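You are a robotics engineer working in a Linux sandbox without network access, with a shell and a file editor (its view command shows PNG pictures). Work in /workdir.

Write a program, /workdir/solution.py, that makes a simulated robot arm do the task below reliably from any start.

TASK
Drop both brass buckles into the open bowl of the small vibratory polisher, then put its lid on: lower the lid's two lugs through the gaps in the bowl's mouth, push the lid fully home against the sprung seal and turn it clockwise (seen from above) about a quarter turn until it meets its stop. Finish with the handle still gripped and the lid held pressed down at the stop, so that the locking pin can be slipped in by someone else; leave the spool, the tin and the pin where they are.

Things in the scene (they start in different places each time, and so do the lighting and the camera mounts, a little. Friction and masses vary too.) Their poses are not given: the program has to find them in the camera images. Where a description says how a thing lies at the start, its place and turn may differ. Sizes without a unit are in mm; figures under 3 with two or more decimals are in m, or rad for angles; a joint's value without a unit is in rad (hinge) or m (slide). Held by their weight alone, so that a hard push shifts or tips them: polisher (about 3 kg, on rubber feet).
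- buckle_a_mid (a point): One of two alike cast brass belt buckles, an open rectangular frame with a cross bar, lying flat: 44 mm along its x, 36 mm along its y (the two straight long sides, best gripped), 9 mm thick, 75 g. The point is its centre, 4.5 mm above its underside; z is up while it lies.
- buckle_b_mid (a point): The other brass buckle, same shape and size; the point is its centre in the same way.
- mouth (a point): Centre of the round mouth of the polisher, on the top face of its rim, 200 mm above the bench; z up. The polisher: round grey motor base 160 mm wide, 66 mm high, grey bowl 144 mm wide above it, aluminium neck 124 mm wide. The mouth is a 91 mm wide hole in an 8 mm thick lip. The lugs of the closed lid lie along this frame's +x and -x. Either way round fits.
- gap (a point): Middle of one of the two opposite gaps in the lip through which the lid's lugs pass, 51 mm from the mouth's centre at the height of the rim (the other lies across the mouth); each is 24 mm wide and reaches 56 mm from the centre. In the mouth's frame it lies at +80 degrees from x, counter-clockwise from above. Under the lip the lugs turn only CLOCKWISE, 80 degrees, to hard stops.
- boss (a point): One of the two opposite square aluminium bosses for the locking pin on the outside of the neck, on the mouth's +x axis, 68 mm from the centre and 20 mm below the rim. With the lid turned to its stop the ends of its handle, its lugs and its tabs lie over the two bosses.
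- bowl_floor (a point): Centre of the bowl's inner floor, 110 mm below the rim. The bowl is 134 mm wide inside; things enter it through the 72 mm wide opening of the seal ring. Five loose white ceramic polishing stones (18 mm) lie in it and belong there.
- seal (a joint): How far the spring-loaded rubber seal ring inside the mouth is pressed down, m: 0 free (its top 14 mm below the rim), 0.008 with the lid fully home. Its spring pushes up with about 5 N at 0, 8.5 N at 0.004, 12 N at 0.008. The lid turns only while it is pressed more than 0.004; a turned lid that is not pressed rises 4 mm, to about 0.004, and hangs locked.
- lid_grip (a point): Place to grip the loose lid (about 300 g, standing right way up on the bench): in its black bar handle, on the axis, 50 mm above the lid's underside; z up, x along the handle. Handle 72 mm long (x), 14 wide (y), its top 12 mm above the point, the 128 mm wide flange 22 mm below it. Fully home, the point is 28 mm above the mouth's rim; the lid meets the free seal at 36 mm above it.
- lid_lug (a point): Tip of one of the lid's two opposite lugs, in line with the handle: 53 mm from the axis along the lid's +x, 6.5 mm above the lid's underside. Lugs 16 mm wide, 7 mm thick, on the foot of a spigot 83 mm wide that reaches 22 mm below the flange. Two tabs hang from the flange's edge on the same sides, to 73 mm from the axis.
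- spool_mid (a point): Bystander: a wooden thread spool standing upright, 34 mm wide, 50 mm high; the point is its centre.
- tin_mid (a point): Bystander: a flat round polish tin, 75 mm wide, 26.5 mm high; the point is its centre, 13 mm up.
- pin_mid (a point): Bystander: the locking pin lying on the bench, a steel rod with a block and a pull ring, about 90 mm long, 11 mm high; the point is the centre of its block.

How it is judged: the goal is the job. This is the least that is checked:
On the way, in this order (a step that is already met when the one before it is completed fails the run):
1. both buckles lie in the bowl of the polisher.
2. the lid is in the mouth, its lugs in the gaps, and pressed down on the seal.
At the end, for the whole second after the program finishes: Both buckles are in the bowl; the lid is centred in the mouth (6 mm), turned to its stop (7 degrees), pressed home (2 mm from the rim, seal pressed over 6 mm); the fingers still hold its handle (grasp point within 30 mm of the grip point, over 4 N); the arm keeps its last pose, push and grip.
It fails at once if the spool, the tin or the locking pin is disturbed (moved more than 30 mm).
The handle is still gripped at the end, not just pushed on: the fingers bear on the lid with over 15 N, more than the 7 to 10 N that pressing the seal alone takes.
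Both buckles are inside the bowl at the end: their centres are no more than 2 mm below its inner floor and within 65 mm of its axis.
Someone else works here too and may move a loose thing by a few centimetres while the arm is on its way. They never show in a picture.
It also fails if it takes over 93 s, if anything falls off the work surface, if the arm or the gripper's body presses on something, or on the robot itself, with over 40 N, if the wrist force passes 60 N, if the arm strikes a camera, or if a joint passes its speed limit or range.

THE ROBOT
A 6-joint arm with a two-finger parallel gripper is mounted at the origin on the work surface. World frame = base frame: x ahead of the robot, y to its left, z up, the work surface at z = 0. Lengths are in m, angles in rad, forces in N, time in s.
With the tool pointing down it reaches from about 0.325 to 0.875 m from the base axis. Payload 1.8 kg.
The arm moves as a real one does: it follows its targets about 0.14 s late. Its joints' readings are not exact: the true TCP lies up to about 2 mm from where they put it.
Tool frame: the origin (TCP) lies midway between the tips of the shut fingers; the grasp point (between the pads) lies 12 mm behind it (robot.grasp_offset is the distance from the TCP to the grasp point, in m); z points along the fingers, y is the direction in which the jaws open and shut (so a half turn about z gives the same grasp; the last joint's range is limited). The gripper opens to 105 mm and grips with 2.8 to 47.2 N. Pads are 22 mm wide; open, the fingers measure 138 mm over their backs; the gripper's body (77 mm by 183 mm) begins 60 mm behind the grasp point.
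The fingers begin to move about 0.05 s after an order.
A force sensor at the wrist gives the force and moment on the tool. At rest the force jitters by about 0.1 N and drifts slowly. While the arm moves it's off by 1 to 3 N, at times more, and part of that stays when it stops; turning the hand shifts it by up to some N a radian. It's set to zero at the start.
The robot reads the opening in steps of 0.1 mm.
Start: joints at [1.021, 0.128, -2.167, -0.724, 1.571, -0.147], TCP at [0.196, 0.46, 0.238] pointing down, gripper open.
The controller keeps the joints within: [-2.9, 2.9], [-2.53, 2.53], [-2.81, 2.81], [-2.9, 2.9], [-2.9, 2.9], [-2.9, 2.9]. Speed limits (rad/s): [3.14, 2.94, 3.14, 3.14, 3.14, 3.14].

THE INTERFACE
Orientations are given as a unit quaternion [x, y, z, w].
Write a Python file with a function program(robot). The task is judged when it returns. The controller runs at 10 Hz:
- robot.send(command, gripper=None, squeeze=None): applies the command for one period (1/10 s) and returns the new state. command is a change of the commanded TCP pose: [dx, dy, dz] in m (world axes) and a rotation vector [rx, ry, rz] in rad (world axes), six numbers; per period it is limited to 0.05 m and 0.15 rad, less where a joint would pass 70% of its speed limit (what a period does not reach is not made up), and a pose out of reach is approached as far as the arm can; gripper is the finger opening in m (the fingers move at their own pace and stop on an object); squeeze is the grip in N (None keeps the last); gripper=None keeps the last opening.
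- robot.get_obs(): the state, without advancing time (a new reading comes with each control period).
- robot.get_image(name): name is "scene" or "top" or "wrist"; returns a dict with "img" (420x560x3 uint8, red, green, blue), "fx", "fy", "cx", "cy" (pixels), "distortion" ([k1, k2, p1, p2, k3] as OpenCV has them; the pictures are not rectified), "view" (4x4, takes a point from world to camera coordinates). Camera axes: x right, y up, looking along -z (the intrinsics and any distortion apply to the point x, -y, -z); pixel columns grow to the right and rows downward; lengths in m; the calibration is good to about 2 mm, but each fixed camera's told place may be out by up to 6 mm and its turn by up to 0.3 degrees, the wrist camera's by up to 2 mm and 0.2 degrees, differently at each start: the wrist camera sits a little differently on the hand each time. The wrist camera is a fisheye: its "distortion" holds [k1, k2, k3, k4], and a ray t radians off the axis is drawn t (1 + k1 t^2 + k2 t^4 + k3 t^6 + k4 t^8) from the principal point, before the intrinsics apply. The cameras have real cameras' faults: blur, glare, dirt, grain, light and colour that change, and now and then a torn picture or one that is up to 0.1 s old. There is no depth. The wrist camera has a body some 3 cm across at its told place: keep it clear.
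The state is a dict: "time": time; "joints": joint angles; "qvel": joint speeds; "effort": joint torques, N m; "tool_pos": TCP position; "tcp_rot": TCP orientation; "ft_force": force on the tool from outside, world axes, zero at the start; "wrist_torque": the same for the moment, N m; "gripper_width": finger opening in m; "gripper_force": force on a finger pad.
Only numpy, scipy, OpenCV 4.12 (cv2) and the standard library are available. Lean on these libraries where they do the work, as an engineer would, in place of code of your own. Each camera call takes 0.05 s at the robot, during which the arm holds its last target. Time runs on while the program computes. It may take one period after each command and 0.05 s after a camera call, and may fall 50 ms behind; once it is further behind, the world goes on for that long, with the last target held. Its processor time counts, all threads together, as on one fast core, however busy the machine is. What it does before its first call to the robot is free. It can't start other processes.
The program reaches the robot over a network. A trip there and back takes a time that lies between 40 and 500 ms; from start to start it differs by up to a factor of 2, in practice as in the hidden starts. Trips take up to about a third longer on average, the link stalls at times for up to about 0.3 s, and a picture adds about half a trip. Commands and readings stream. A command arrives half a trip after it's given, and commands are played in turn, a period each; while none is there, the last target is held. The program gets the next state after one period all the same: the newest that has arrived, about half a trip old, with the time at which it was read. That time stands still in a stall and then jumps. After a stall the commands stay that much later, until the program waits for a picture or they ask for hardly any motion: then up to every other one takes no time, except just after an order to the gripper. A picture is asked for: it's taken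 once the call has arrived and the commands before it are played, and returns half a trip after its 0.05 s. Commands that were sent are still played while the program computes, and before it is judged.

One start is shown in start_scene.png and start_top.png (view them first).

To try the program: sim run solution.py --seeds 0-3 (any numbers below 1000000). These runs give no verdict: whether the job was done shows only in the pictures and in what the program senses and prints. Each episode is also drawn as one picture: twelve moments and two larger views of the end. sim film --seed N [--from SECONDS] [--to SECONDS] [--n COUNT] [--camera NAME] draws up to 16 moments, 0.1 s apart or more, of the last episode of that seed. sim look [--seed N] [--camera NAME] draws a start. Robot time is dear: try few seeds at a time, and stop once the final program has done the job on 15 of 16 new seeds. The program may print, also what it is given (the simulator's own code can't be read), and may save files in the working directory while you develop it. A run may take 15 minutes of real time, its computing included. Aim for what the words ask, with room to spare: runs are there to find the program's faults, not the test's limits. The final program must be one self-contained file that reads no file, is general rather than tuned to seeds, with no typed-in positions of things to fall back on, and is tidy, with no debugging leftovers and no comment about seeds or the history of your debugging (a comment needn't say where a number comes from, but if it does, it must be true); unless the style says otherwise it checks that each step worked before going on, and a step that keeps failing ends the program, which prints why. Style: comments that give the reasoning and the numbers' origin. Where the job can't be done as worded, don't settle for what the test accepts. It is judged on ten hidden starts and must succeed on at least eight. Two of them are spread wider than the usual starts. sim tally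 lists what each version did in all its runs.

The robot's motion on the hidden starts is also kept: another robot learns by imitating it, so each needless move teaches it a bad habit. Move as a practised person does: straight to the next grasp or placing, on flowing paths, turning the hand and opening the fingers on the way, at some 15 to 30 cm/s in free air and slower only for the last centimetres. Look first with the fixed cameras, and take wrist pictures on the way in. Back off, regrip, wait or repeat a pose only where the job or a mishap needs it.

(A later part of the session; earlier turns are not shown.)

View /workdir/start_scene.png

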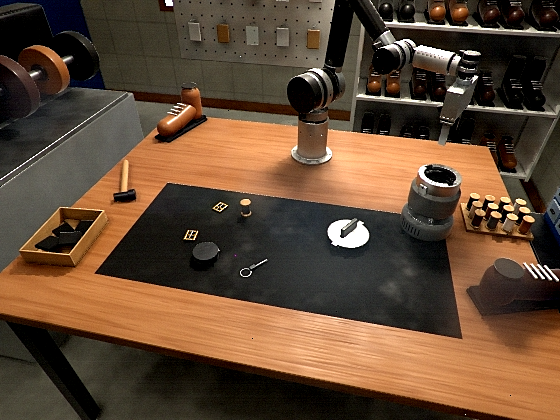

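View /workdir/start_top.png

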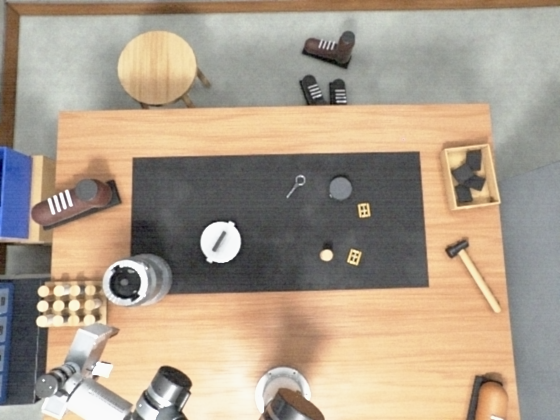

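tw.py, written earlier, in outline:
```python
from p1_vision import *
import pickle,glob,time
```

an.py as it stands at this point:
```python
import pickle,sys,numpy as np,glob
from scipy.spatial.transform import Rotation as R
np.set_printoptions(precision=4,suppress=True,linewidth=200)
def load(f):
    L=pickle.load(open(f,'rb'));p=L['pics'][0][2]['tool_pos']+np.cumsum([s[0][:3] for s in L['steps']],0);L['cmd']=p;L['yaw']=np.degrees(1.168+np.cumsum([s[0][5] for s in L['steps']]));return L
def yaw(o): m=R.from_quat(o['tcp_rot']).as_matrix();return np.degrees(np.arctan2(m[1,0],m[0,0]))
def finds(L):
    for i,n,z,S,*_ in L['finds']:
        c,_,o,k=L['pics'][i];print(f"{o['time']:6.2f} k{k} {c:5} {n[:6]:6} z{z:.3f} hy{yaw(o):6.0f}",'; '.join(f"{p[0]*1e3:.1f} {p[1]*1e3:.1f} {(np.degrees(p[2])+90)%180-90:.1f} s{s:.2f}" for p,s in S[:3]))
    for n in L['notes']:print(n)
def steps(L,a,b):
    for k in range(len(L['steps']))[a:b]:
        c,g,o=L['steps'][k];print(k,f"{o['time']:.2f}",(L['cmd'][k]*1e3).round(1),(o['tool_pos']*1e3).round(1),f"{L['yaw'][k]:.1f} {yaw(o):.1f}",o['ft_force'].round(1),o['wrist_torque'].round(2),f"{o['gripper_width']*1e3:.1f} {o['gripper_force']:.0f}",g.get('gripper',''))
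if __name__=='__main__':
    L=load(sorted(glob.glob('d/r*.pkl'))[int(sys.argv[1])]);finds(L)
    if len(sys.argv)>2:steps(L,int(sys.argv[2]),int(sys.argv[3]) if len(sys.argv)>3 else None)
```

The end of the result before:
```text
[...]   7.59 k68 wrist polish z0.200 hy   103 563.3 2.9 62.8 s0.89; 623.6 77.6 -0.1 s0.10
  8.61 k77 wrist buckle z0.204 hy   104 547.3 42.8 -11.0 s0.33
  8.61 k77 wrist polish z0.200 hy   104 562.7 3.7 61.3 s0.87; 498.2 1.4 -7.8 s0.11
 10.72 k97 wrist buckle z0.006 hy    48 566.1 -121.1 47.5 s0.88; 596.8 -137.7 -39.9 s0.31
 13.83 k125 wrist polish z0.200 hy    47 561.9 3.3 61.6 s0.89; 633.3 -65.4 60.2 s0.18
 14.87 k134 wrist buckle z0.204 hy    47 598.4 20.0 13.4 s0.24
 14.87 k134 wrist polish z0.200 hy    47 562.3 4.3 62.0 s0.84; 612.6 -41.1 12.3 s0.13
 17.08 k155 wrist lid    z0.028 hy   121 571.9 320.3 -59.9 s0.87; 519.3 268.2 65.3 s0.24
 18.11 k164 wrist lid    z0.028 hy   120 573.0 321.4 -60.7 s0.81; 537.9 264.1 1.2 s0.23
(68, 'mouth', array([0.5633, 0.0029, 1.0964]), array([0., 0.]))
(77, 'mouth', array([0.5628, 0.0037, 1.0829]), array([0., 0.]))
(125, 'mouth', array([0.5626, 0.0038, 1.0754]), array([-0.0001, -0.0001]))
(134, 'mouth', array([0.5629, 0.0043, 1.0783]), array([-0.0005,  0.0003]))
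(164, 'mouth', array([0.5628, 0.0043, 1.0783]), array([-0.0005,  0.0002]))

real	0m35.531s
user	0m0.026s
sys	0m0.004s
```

View /workdir/pics/film_4_102.png

```bash
cd /workdir; cat > sheet.py <<'E'
import sys;from tw import *;import an
def tiles(f):
    L=an.load(f);T=[]
    for i,n,z,S,H,B in L['finds']:
        c,sh,o,k=L['pics'][i]
        if c!='wrist' or (n=='buckle' and z>.1):continue
        ol={'buc':BUCKLE,'lid':LID,'pol':MOUTH}[n[:3]];P=Picture(sh,True,H,B)
        im=show(P,ol,Sighting(*S[0]),.05 if ol is BUCKLE else .09);im=cv2.resize(im,(250,250),interpolation=cv2.INTER_AREA) if small else im
        cv2.putText(im,f"{o['time']:.1f} s{S[0][1]:.2f}",(5,15),0,.5,(0,255,255),1);T.append(im)
    return T
F=sorted(glob.glob('d/r*.pkl'))[int(sys.argv[1]):int(sys.argv[2])];small=len(F)>2
T=sum([(t+[t[0]*0]*8)[:max(8,(len(t)+7)//8*8)] for t in map(tiles,F)],[]);n=8 if small else 4
cv2.imwrite('a.png',np.vstack([np.hstack(T[i:i+n]) for i in range(0,len(T),n)]))
E
python3 sheet.py 0 1; python3 an.py 1 85 104 | tail -19;  python3 an.py 1 178 | tail -n +22 | awk 'NR%2==0' | tail -52
```

View /workdir/a.png

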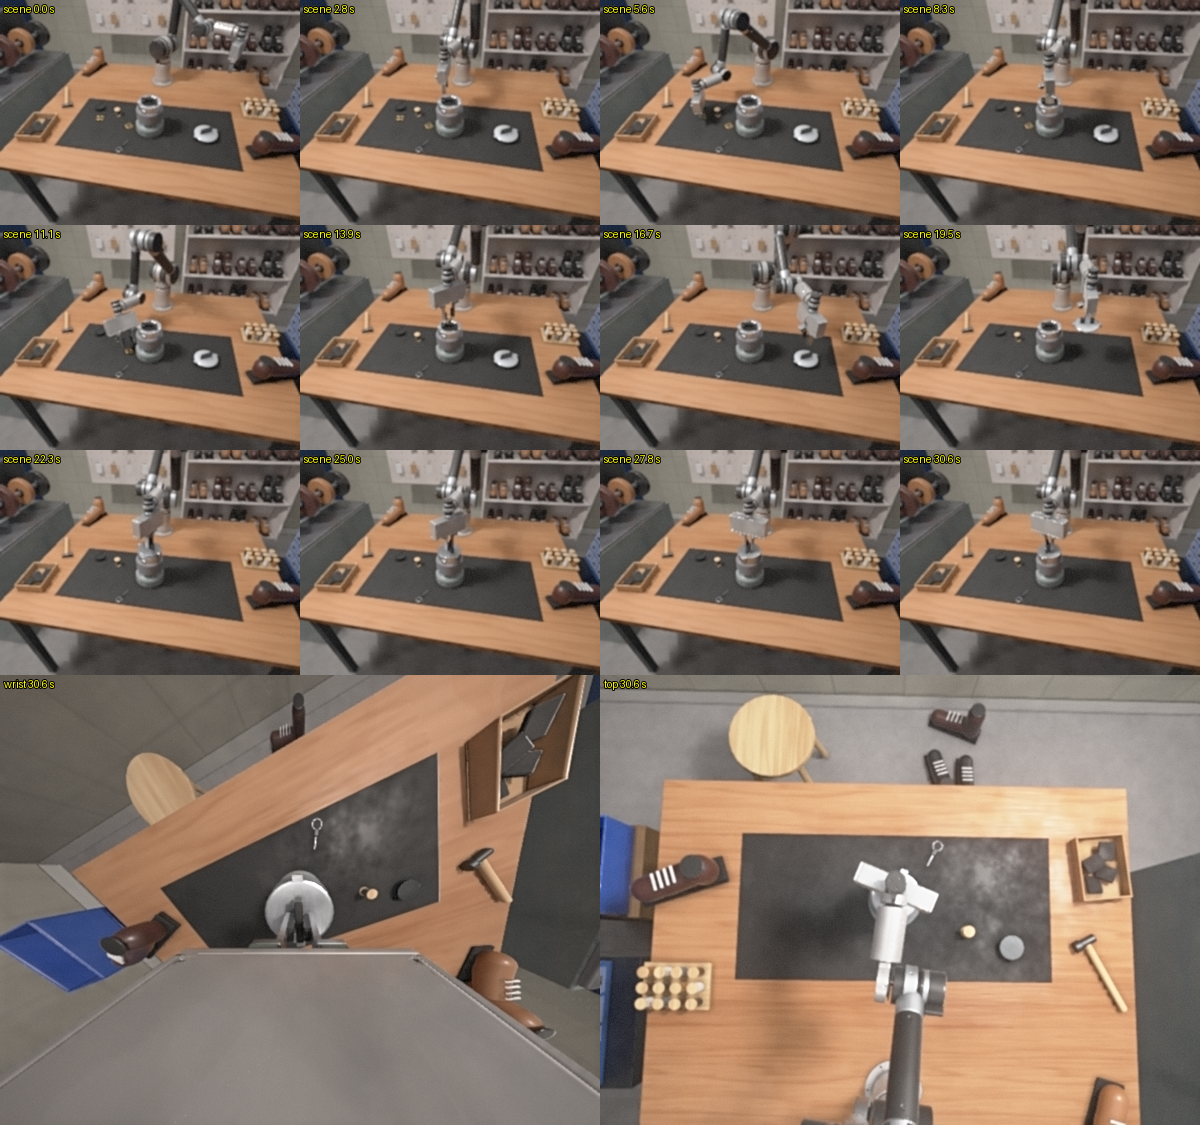

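```text
85 9.51 [571.5 -79.9 230.7] [570.  -57.2 234.2] 65.6 75.9 [ 1.  -0.9  0.7] [-0.14 -0.   -0.01] 53.9 0 None
86 9.61 [572.7 -92.2 230.5] [572.  -69.8 236.4] 60.0 70.3 [ 0.2  0.1 -0. ] [-0.16  0.06  0.01] 53.9 0 None
87 9.71 [ 573.8 -103.7  228.7] [573.1 -82.2 236.5] 54.7 64.7 [0.4 1.  0.4] [-0.17  0.09 -0.01] 53.9 0 None
88 9.81 [ 574.6 -111.7  222.7] [574.4 -94.5 235.9] 51.0 59.2 [0.1 0.8 0.3] [-0.19  0.12 -0.01] 53.9 0 None
89 9.91 [ 575.  -116.6  209.7] [ 575.4 -105.3  233. ] 48.7 54.5 [ 0.4 -0.7 -0.2] [-0.22  0.16 -0.01] 53.9 0 None
90 10.01 [ 575.3 -118.8  186.7] [ 576.3 -113.1  225.8] 47.7 51.2 [-0.4 -0.2  0.8] [-0.21  0.17 -0.01] 53.9 0 None
91 10.10 [ 575.3 -119.2  160. ] [ 577.3 -117.7  213. ] 47.6 49.4 [-0.1  0.3  0.7] [-0.2   0.17 -0.01] 53.9 0 None
92 10.21 [ 575.3 -119.3  133.2] [ 577.8 -120.2  188.6] 47.5 48.4 [-0.4  0.3  1.2] [-0.22  0.18 -0.  ] 53.9 0 None
93 10.31 [ 575.3 -119.3  108.1] [ 577.9 -120.7  161.4] 47.5 48.0 [-0.5 -0.6 -0.1] [-0.21  0.19  0.  ] 53.9 0 None
94 10.41 [ 575.3 -119.3   89.8] [ 577.8 -120.7  134.1] 47.5 47.8 [-0.3 -0.1 -1.5] [-0.21  0.19  0.  ] 53.9 0 None
95 10.51 [ 575.3 -119.3   78.9] [ 577.2 -120.3  109.5] 47.5 47.7 [ 0.6 -0.2  0.6] [-0.23  0.2   0.  ] 53.9 0 None
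96 10.61 [ 575.3 -119.3   75.2] [ 576.4 -119.9   91.1] 47.5 47.6 [ 0.2  0.4 -0.9] [-0.23  0.2  -0.  ] 53.9 0 None
97 10.82 [ 575.1 -119.3   71.5] [ 575.9 -119.4   77.7] 47.5 47.6 [ 0.2 -0.1 -0.3] [-0.22  0.2   0.  ] 53.9 0 None
98 10.93 [ 573.4 -119.5   61.1] [ 576.6 -119.8   77.9] 47.5 47.7 [-0.   0.   0.7] [-0.2   0.18  0.01] 53.9 0 None
99 11.03 [ 568.9 -120.    43.9] [ 576.8 -119.7   73.7] 47.5 47.8 [-0.1  0.5  1.4] [-0.18  0.18  0.  ] 53.9 0 None
100 11.12 [ 567.  -120.2   26.3] [ 575.  -120.2   61.7] 47.5 47.7 [0.5 0.4 0.6] [-0.2   0.17 -0.  ] 53.9 0 None
101 11.22 [ 567.  -120.2   15.6] [ 571.  -120.4   43.7] 47.5 47.5 [0.1 0.5 0.3] [-0.22  0.18 -0.01] 53.9 0 None
102 11.32 [ 567.  -120.2   10.9] [ 566.  -118.9   24.9] 47.5 47.1 [ 0.1  1.1 -0.5] [-0.23  0.2   0.01] 53.9 0 None
103 11.43 [ 567.  -120.2    7.2] [ 562.7 -117.2   12.7] 47.5 47.0 [-0.3  1.  -0.7] [-0.21  0.23  0.03] 53.9 0 None
181 19.91 [563.9  57.8 280.9] [564.8 106.2 276.6] 71.8 80.0 [ 0.7  0.6 -3. ] [ 0.01  0.01 -0.  ] 13.8 45 None
183 20.11 [562.7  19.8 278.6] [564.1  61.1 280.7] 64.8 71.7 [ 0.7 -0.5 -2.3] [-0.02  0.01 -0.  ] 13.8 45 None
185 20.31 [562.2   5.3 256.8] [561.2  25.5 276.2] 62.2 65.3 [ 0.3 -0.3 -3. ] [-0.05  0.06  0.01] 13.8 45 None
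187 20.51 [562.2   3.6 248.4] [561.5   9.5 260.1] 61.9 62.6 [-0.1 -0.8 -3.5] [-0.02  0.01  0.01] 13.8 45 None
189 20.71 [562.2   3.2 245.5] [562.    5.7 249.1] 61.8 62.0 [ 0.1  0.2 -3.2] [ 0.   -0.   -0.01] 13.8 45 
191 20.91 [562.2   3.2 243.5] [562.5   4.2 246.8] 61.8 61.8 [-0.4  0.2 -2.9] [ 0.   -0.    0.01] 13.8 45 
193 21.10 [562.2   3.2 241.5] [562.5   3.8 244.5] 61.8 61.8 [ 0.2  0.5 -2.7] [-0.01  0.    0.  ] 13.8 45 
195 21.31 [562.2   3.2 239.5] [562.5   3.7 242.2] 61.8 61.8 [-0.1  0.1 -2.9] [-0. -0. -0.] 13.8 45 
197 21.51 [562.2   3.2 237.5] [562.5   3.7 240.2] 61.8 61.8 [-0.1  0.2 -2.7] [ 0.01 -0.01 -0.  ] 13.8 45 
199 21.71 [562.2   3.2 235.5] [562.5   3.7 238.1] 61.8 61.8 [ 0.2  0.4 -2.8] [-0.    0.    0.01] 13.8 45 
201 21.91 [562.2   3.2 233.5] [562.5   3.7 236.1] 61.8 61.8 [-0.  -0.  -2.8] [ 0.   -0.01  0.  ] 13.8 45 
203 22.11 [562.2   3.2 231.5] [562.5   3.7 234.1] 61.8 61.8 [ 0.2  0.3 -2.5] [ 0. -0. -0.] 13.8 45 
205 22.31 [562.2   3.2 229.5] [562.5   3.7 232.1] 61.8 61.8 [-0.1 -0.2 -2.7] [-0. -0. -0.] 13.8 45 
207 22.51 [562.2   3.2 227.5] [562.5   3.7 230.1] 61.8 61.8 [-0.1  0.2 -2.5] [0. 0. 0.] 13.8 45 
209 22.71 [562.2   3.2 225.5] [562.5   3.7 228.1] 61.8 61.8 [ 0.   0.4 -3. ] [-0.    0.   -0.01] 13.8 45 
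211 22.90 [562.2   3.2 223.5] [562.7   3.7 226.5] 61.8 61.8 [-2.7  0.5  2. ] [ 0.08  0.61 -0.  ] 13.8 45 
213 23.11 [562.2   3.2 221.5] [562.8   3.7 224.8] 61.8 61.8 [-3.2  0.5  3. ] [ 0.11  0.85 -0.  ] 13.8 45 
215 23.31 [562.2   3.2 219.5] [562.8   3.7 222.7] 61.8 61.8 [-3.9  0.9  5.1] [0.14 0.96 0.01] 13.8 45 
217 23.51 [562.2   3.2 217.5] [562.9   3.7 220.8] 61.8 61.8 [-4.8  0.8  7. ] [0.17 1.19 0.01] 13.8 45 
219 23.71 [562.2   3.2 215.5] [563.    3.7 219. ] 61.8 61.8 [-6.2  1.3  8. ] [0.2  1.44 0.  ] 13.8 45 
221 23.90 [562.2   3.2 214.5] [563.8   3.6 218.4] 61.8 61.8 [-9.9  1.7 16.7] [0.38 2.32 0.01] 13.8 45 
223 24.11 [562.2   3.2 214.5] [564.3   3.5 218.4] 61.8 61.8 [-10.    1.6  18.7] [ 0.42  2.47 -0.  ] 13.8 45 
225 24.31 [562.2   3.2 214.5] [564.3   3.5 218.4] 61.8 61.8 [-10.2   1.8  18.6] [0.42 2.48 0.01] 13.8 45 
227 24.51 [562.1   3.3 214.5] [564.3   3.5 218.4] 58.4 61.8 [-9.8  1.6 18.5] [0.42 2.48 0.03] 13.8 45 
229 24.70 [562.    3.4 214.5] [564.7   3.4 218.7] 51.5 57.7 [-0.9 -1.  11.4] [-0.13  0.61  0.27] 13.8 45 
231 24.91 [561.9   3.5 214.5] [564.7   3.4 218.8] 44.6 50.8 [-0.3 -1.3 10.7] [-0.25  0.46  0.27] 13.8 45 
233 25.11 [561.8   3.6 214.5] [564.8   3.4 218.8] 37.7 43.9 [-0.2 -1.4 10.8] [-0.34  0.44  0.26] 13.8 45 
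235 25.30 [561.7   3.7 214.5] [564.8   3.4 218.8] 30.9 37.3 [-0.2 -1.4 10.4] [-0.31  0.46  0.25] 13.8 45 
237 25.51 [561.6   3.8 214.5] [564.8   3.4 218.8] 24.0 30.1 [-0.8 -1.3 10.6] [-0.29  0.49  0.26] 13.8 45 
239 25.71 [561.6   4.  214.5] [564.8   3.4 218.8] 17.1 23.2 [-0.2 -1.8 10.8] [-0.32  0.54  0.25] 13.8 45 
241 25.91 [561.6   4.1 214.5] [564.8   3.3 218.8] 10.2 16.4 [-0.6 -2.1 10.7] [-0.4   0.55  0.27] 13.8 45 
243 26.11 [561.5   4.3 214.5] [564.8   3.3 218.8] 3.3 9.5 [-1.  -2.6 11.6] [-0.48  0.56  0.27] 13.8 45 
245 26.31 [561.5   4.4 214.5] [564.8   3.3 218.8] -3.5 2.6 [-0.7 -2.2 12.3] [-0.47  0.66  0.28] 13.8 45 
247 26.51 [561.6   4.6 214.5] [564.8   3.3 218.8] -10.4 -4.3 [-1.  -2.4 12. ] [-0.42  0.71  0.28] 13.8 45 
249 26.71 [561.6   4.6 214.5] [564.8   3.3 218.8] -11.5 -9.9 [-0.7 -1.9 12.1] [-0.36  0.68  0.27] 13.8 45 
251 26.91 [561.6   4.6 214.5] [564.8   3.3 218.8] -12.7 -11.7 [-0.7 -2.1 12.6] [-0.34  0.69  0.26] 13.8 45 
253 27.10 [561.6   4.6 214.5] [564.8   3.3 218.8] -13.8 -12.6 [-1.  -1.8 12.4] [-0.34  0.68  0.27] 13.8 45 
255 27.31 [561.6   4.6 214.5] [564.8   3.3 218.8] -15.0 -13.4 [-0.7 -1.6 12.4] [-0.34  0.68  0.27] 13.8 45 
257 27.51 [561.6   4.7 214.5] [564.8   3.3 218.8] -16.1 -14.6 [-1.2 -2.1 12.4] [-0.33  0.67  0.26] 13.8 45 
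259 27.71 [561.6   4.7 214.5] [564.8   3.3 218.9] -17.3 -15.7 [-0.8 -1.8 12.3] [-0.33  0.67  0.26] 13.8 45 
261 27.91 [561.6   4.7 214.5] [564.8   3.3 218.9] -18.4 -16.8 [-0.7 -1.9 12.4] [-0.34  0.68  0.27] 13.8 45 
263 28.11 [561.6   4.7 214.5] [564.8   3.3 218.9] -19.6 -18.0 [-0.6 -1.5 12.4] [-0.33  0.67  0.27] 13.8 45 
265 28.31 [561.6   4.8 214.5] [564.8   3.3 218.9] -20.7 -19.1 [-0.9 -1.9 12.1] [-0.35  0.66  0.26] 13.8 45 
267 28.51 [561.6   4.8 214.5] [564.8   3.3 218.9] -21.9 -20.2 [-0.  -2.2 11.8] [-0.51  0.38  0.77] 13.8 45 
269 28.71 [561.6   4.8 214.5] [564.8   3.3 218.8] -22.4 -21.2 [ 0.3 -2.5 11.2] [-0.55  0.28  1.17] 14.0 46 
271 28.91 [561.6   4.8 214.5] [564.8   3.3 218.8] -22.4 -22.1 [ 0.8 -2.3 10.8] [-0.54  0.25  1.42] 14.1 47 
273 29.11 [561.6   4.8 214.5] [564.8   3.3 218.8] -22.4 -22.2 [ 0.4 -2.3 10.9] [-0.54  0.23  1.46] 14.1 48
```

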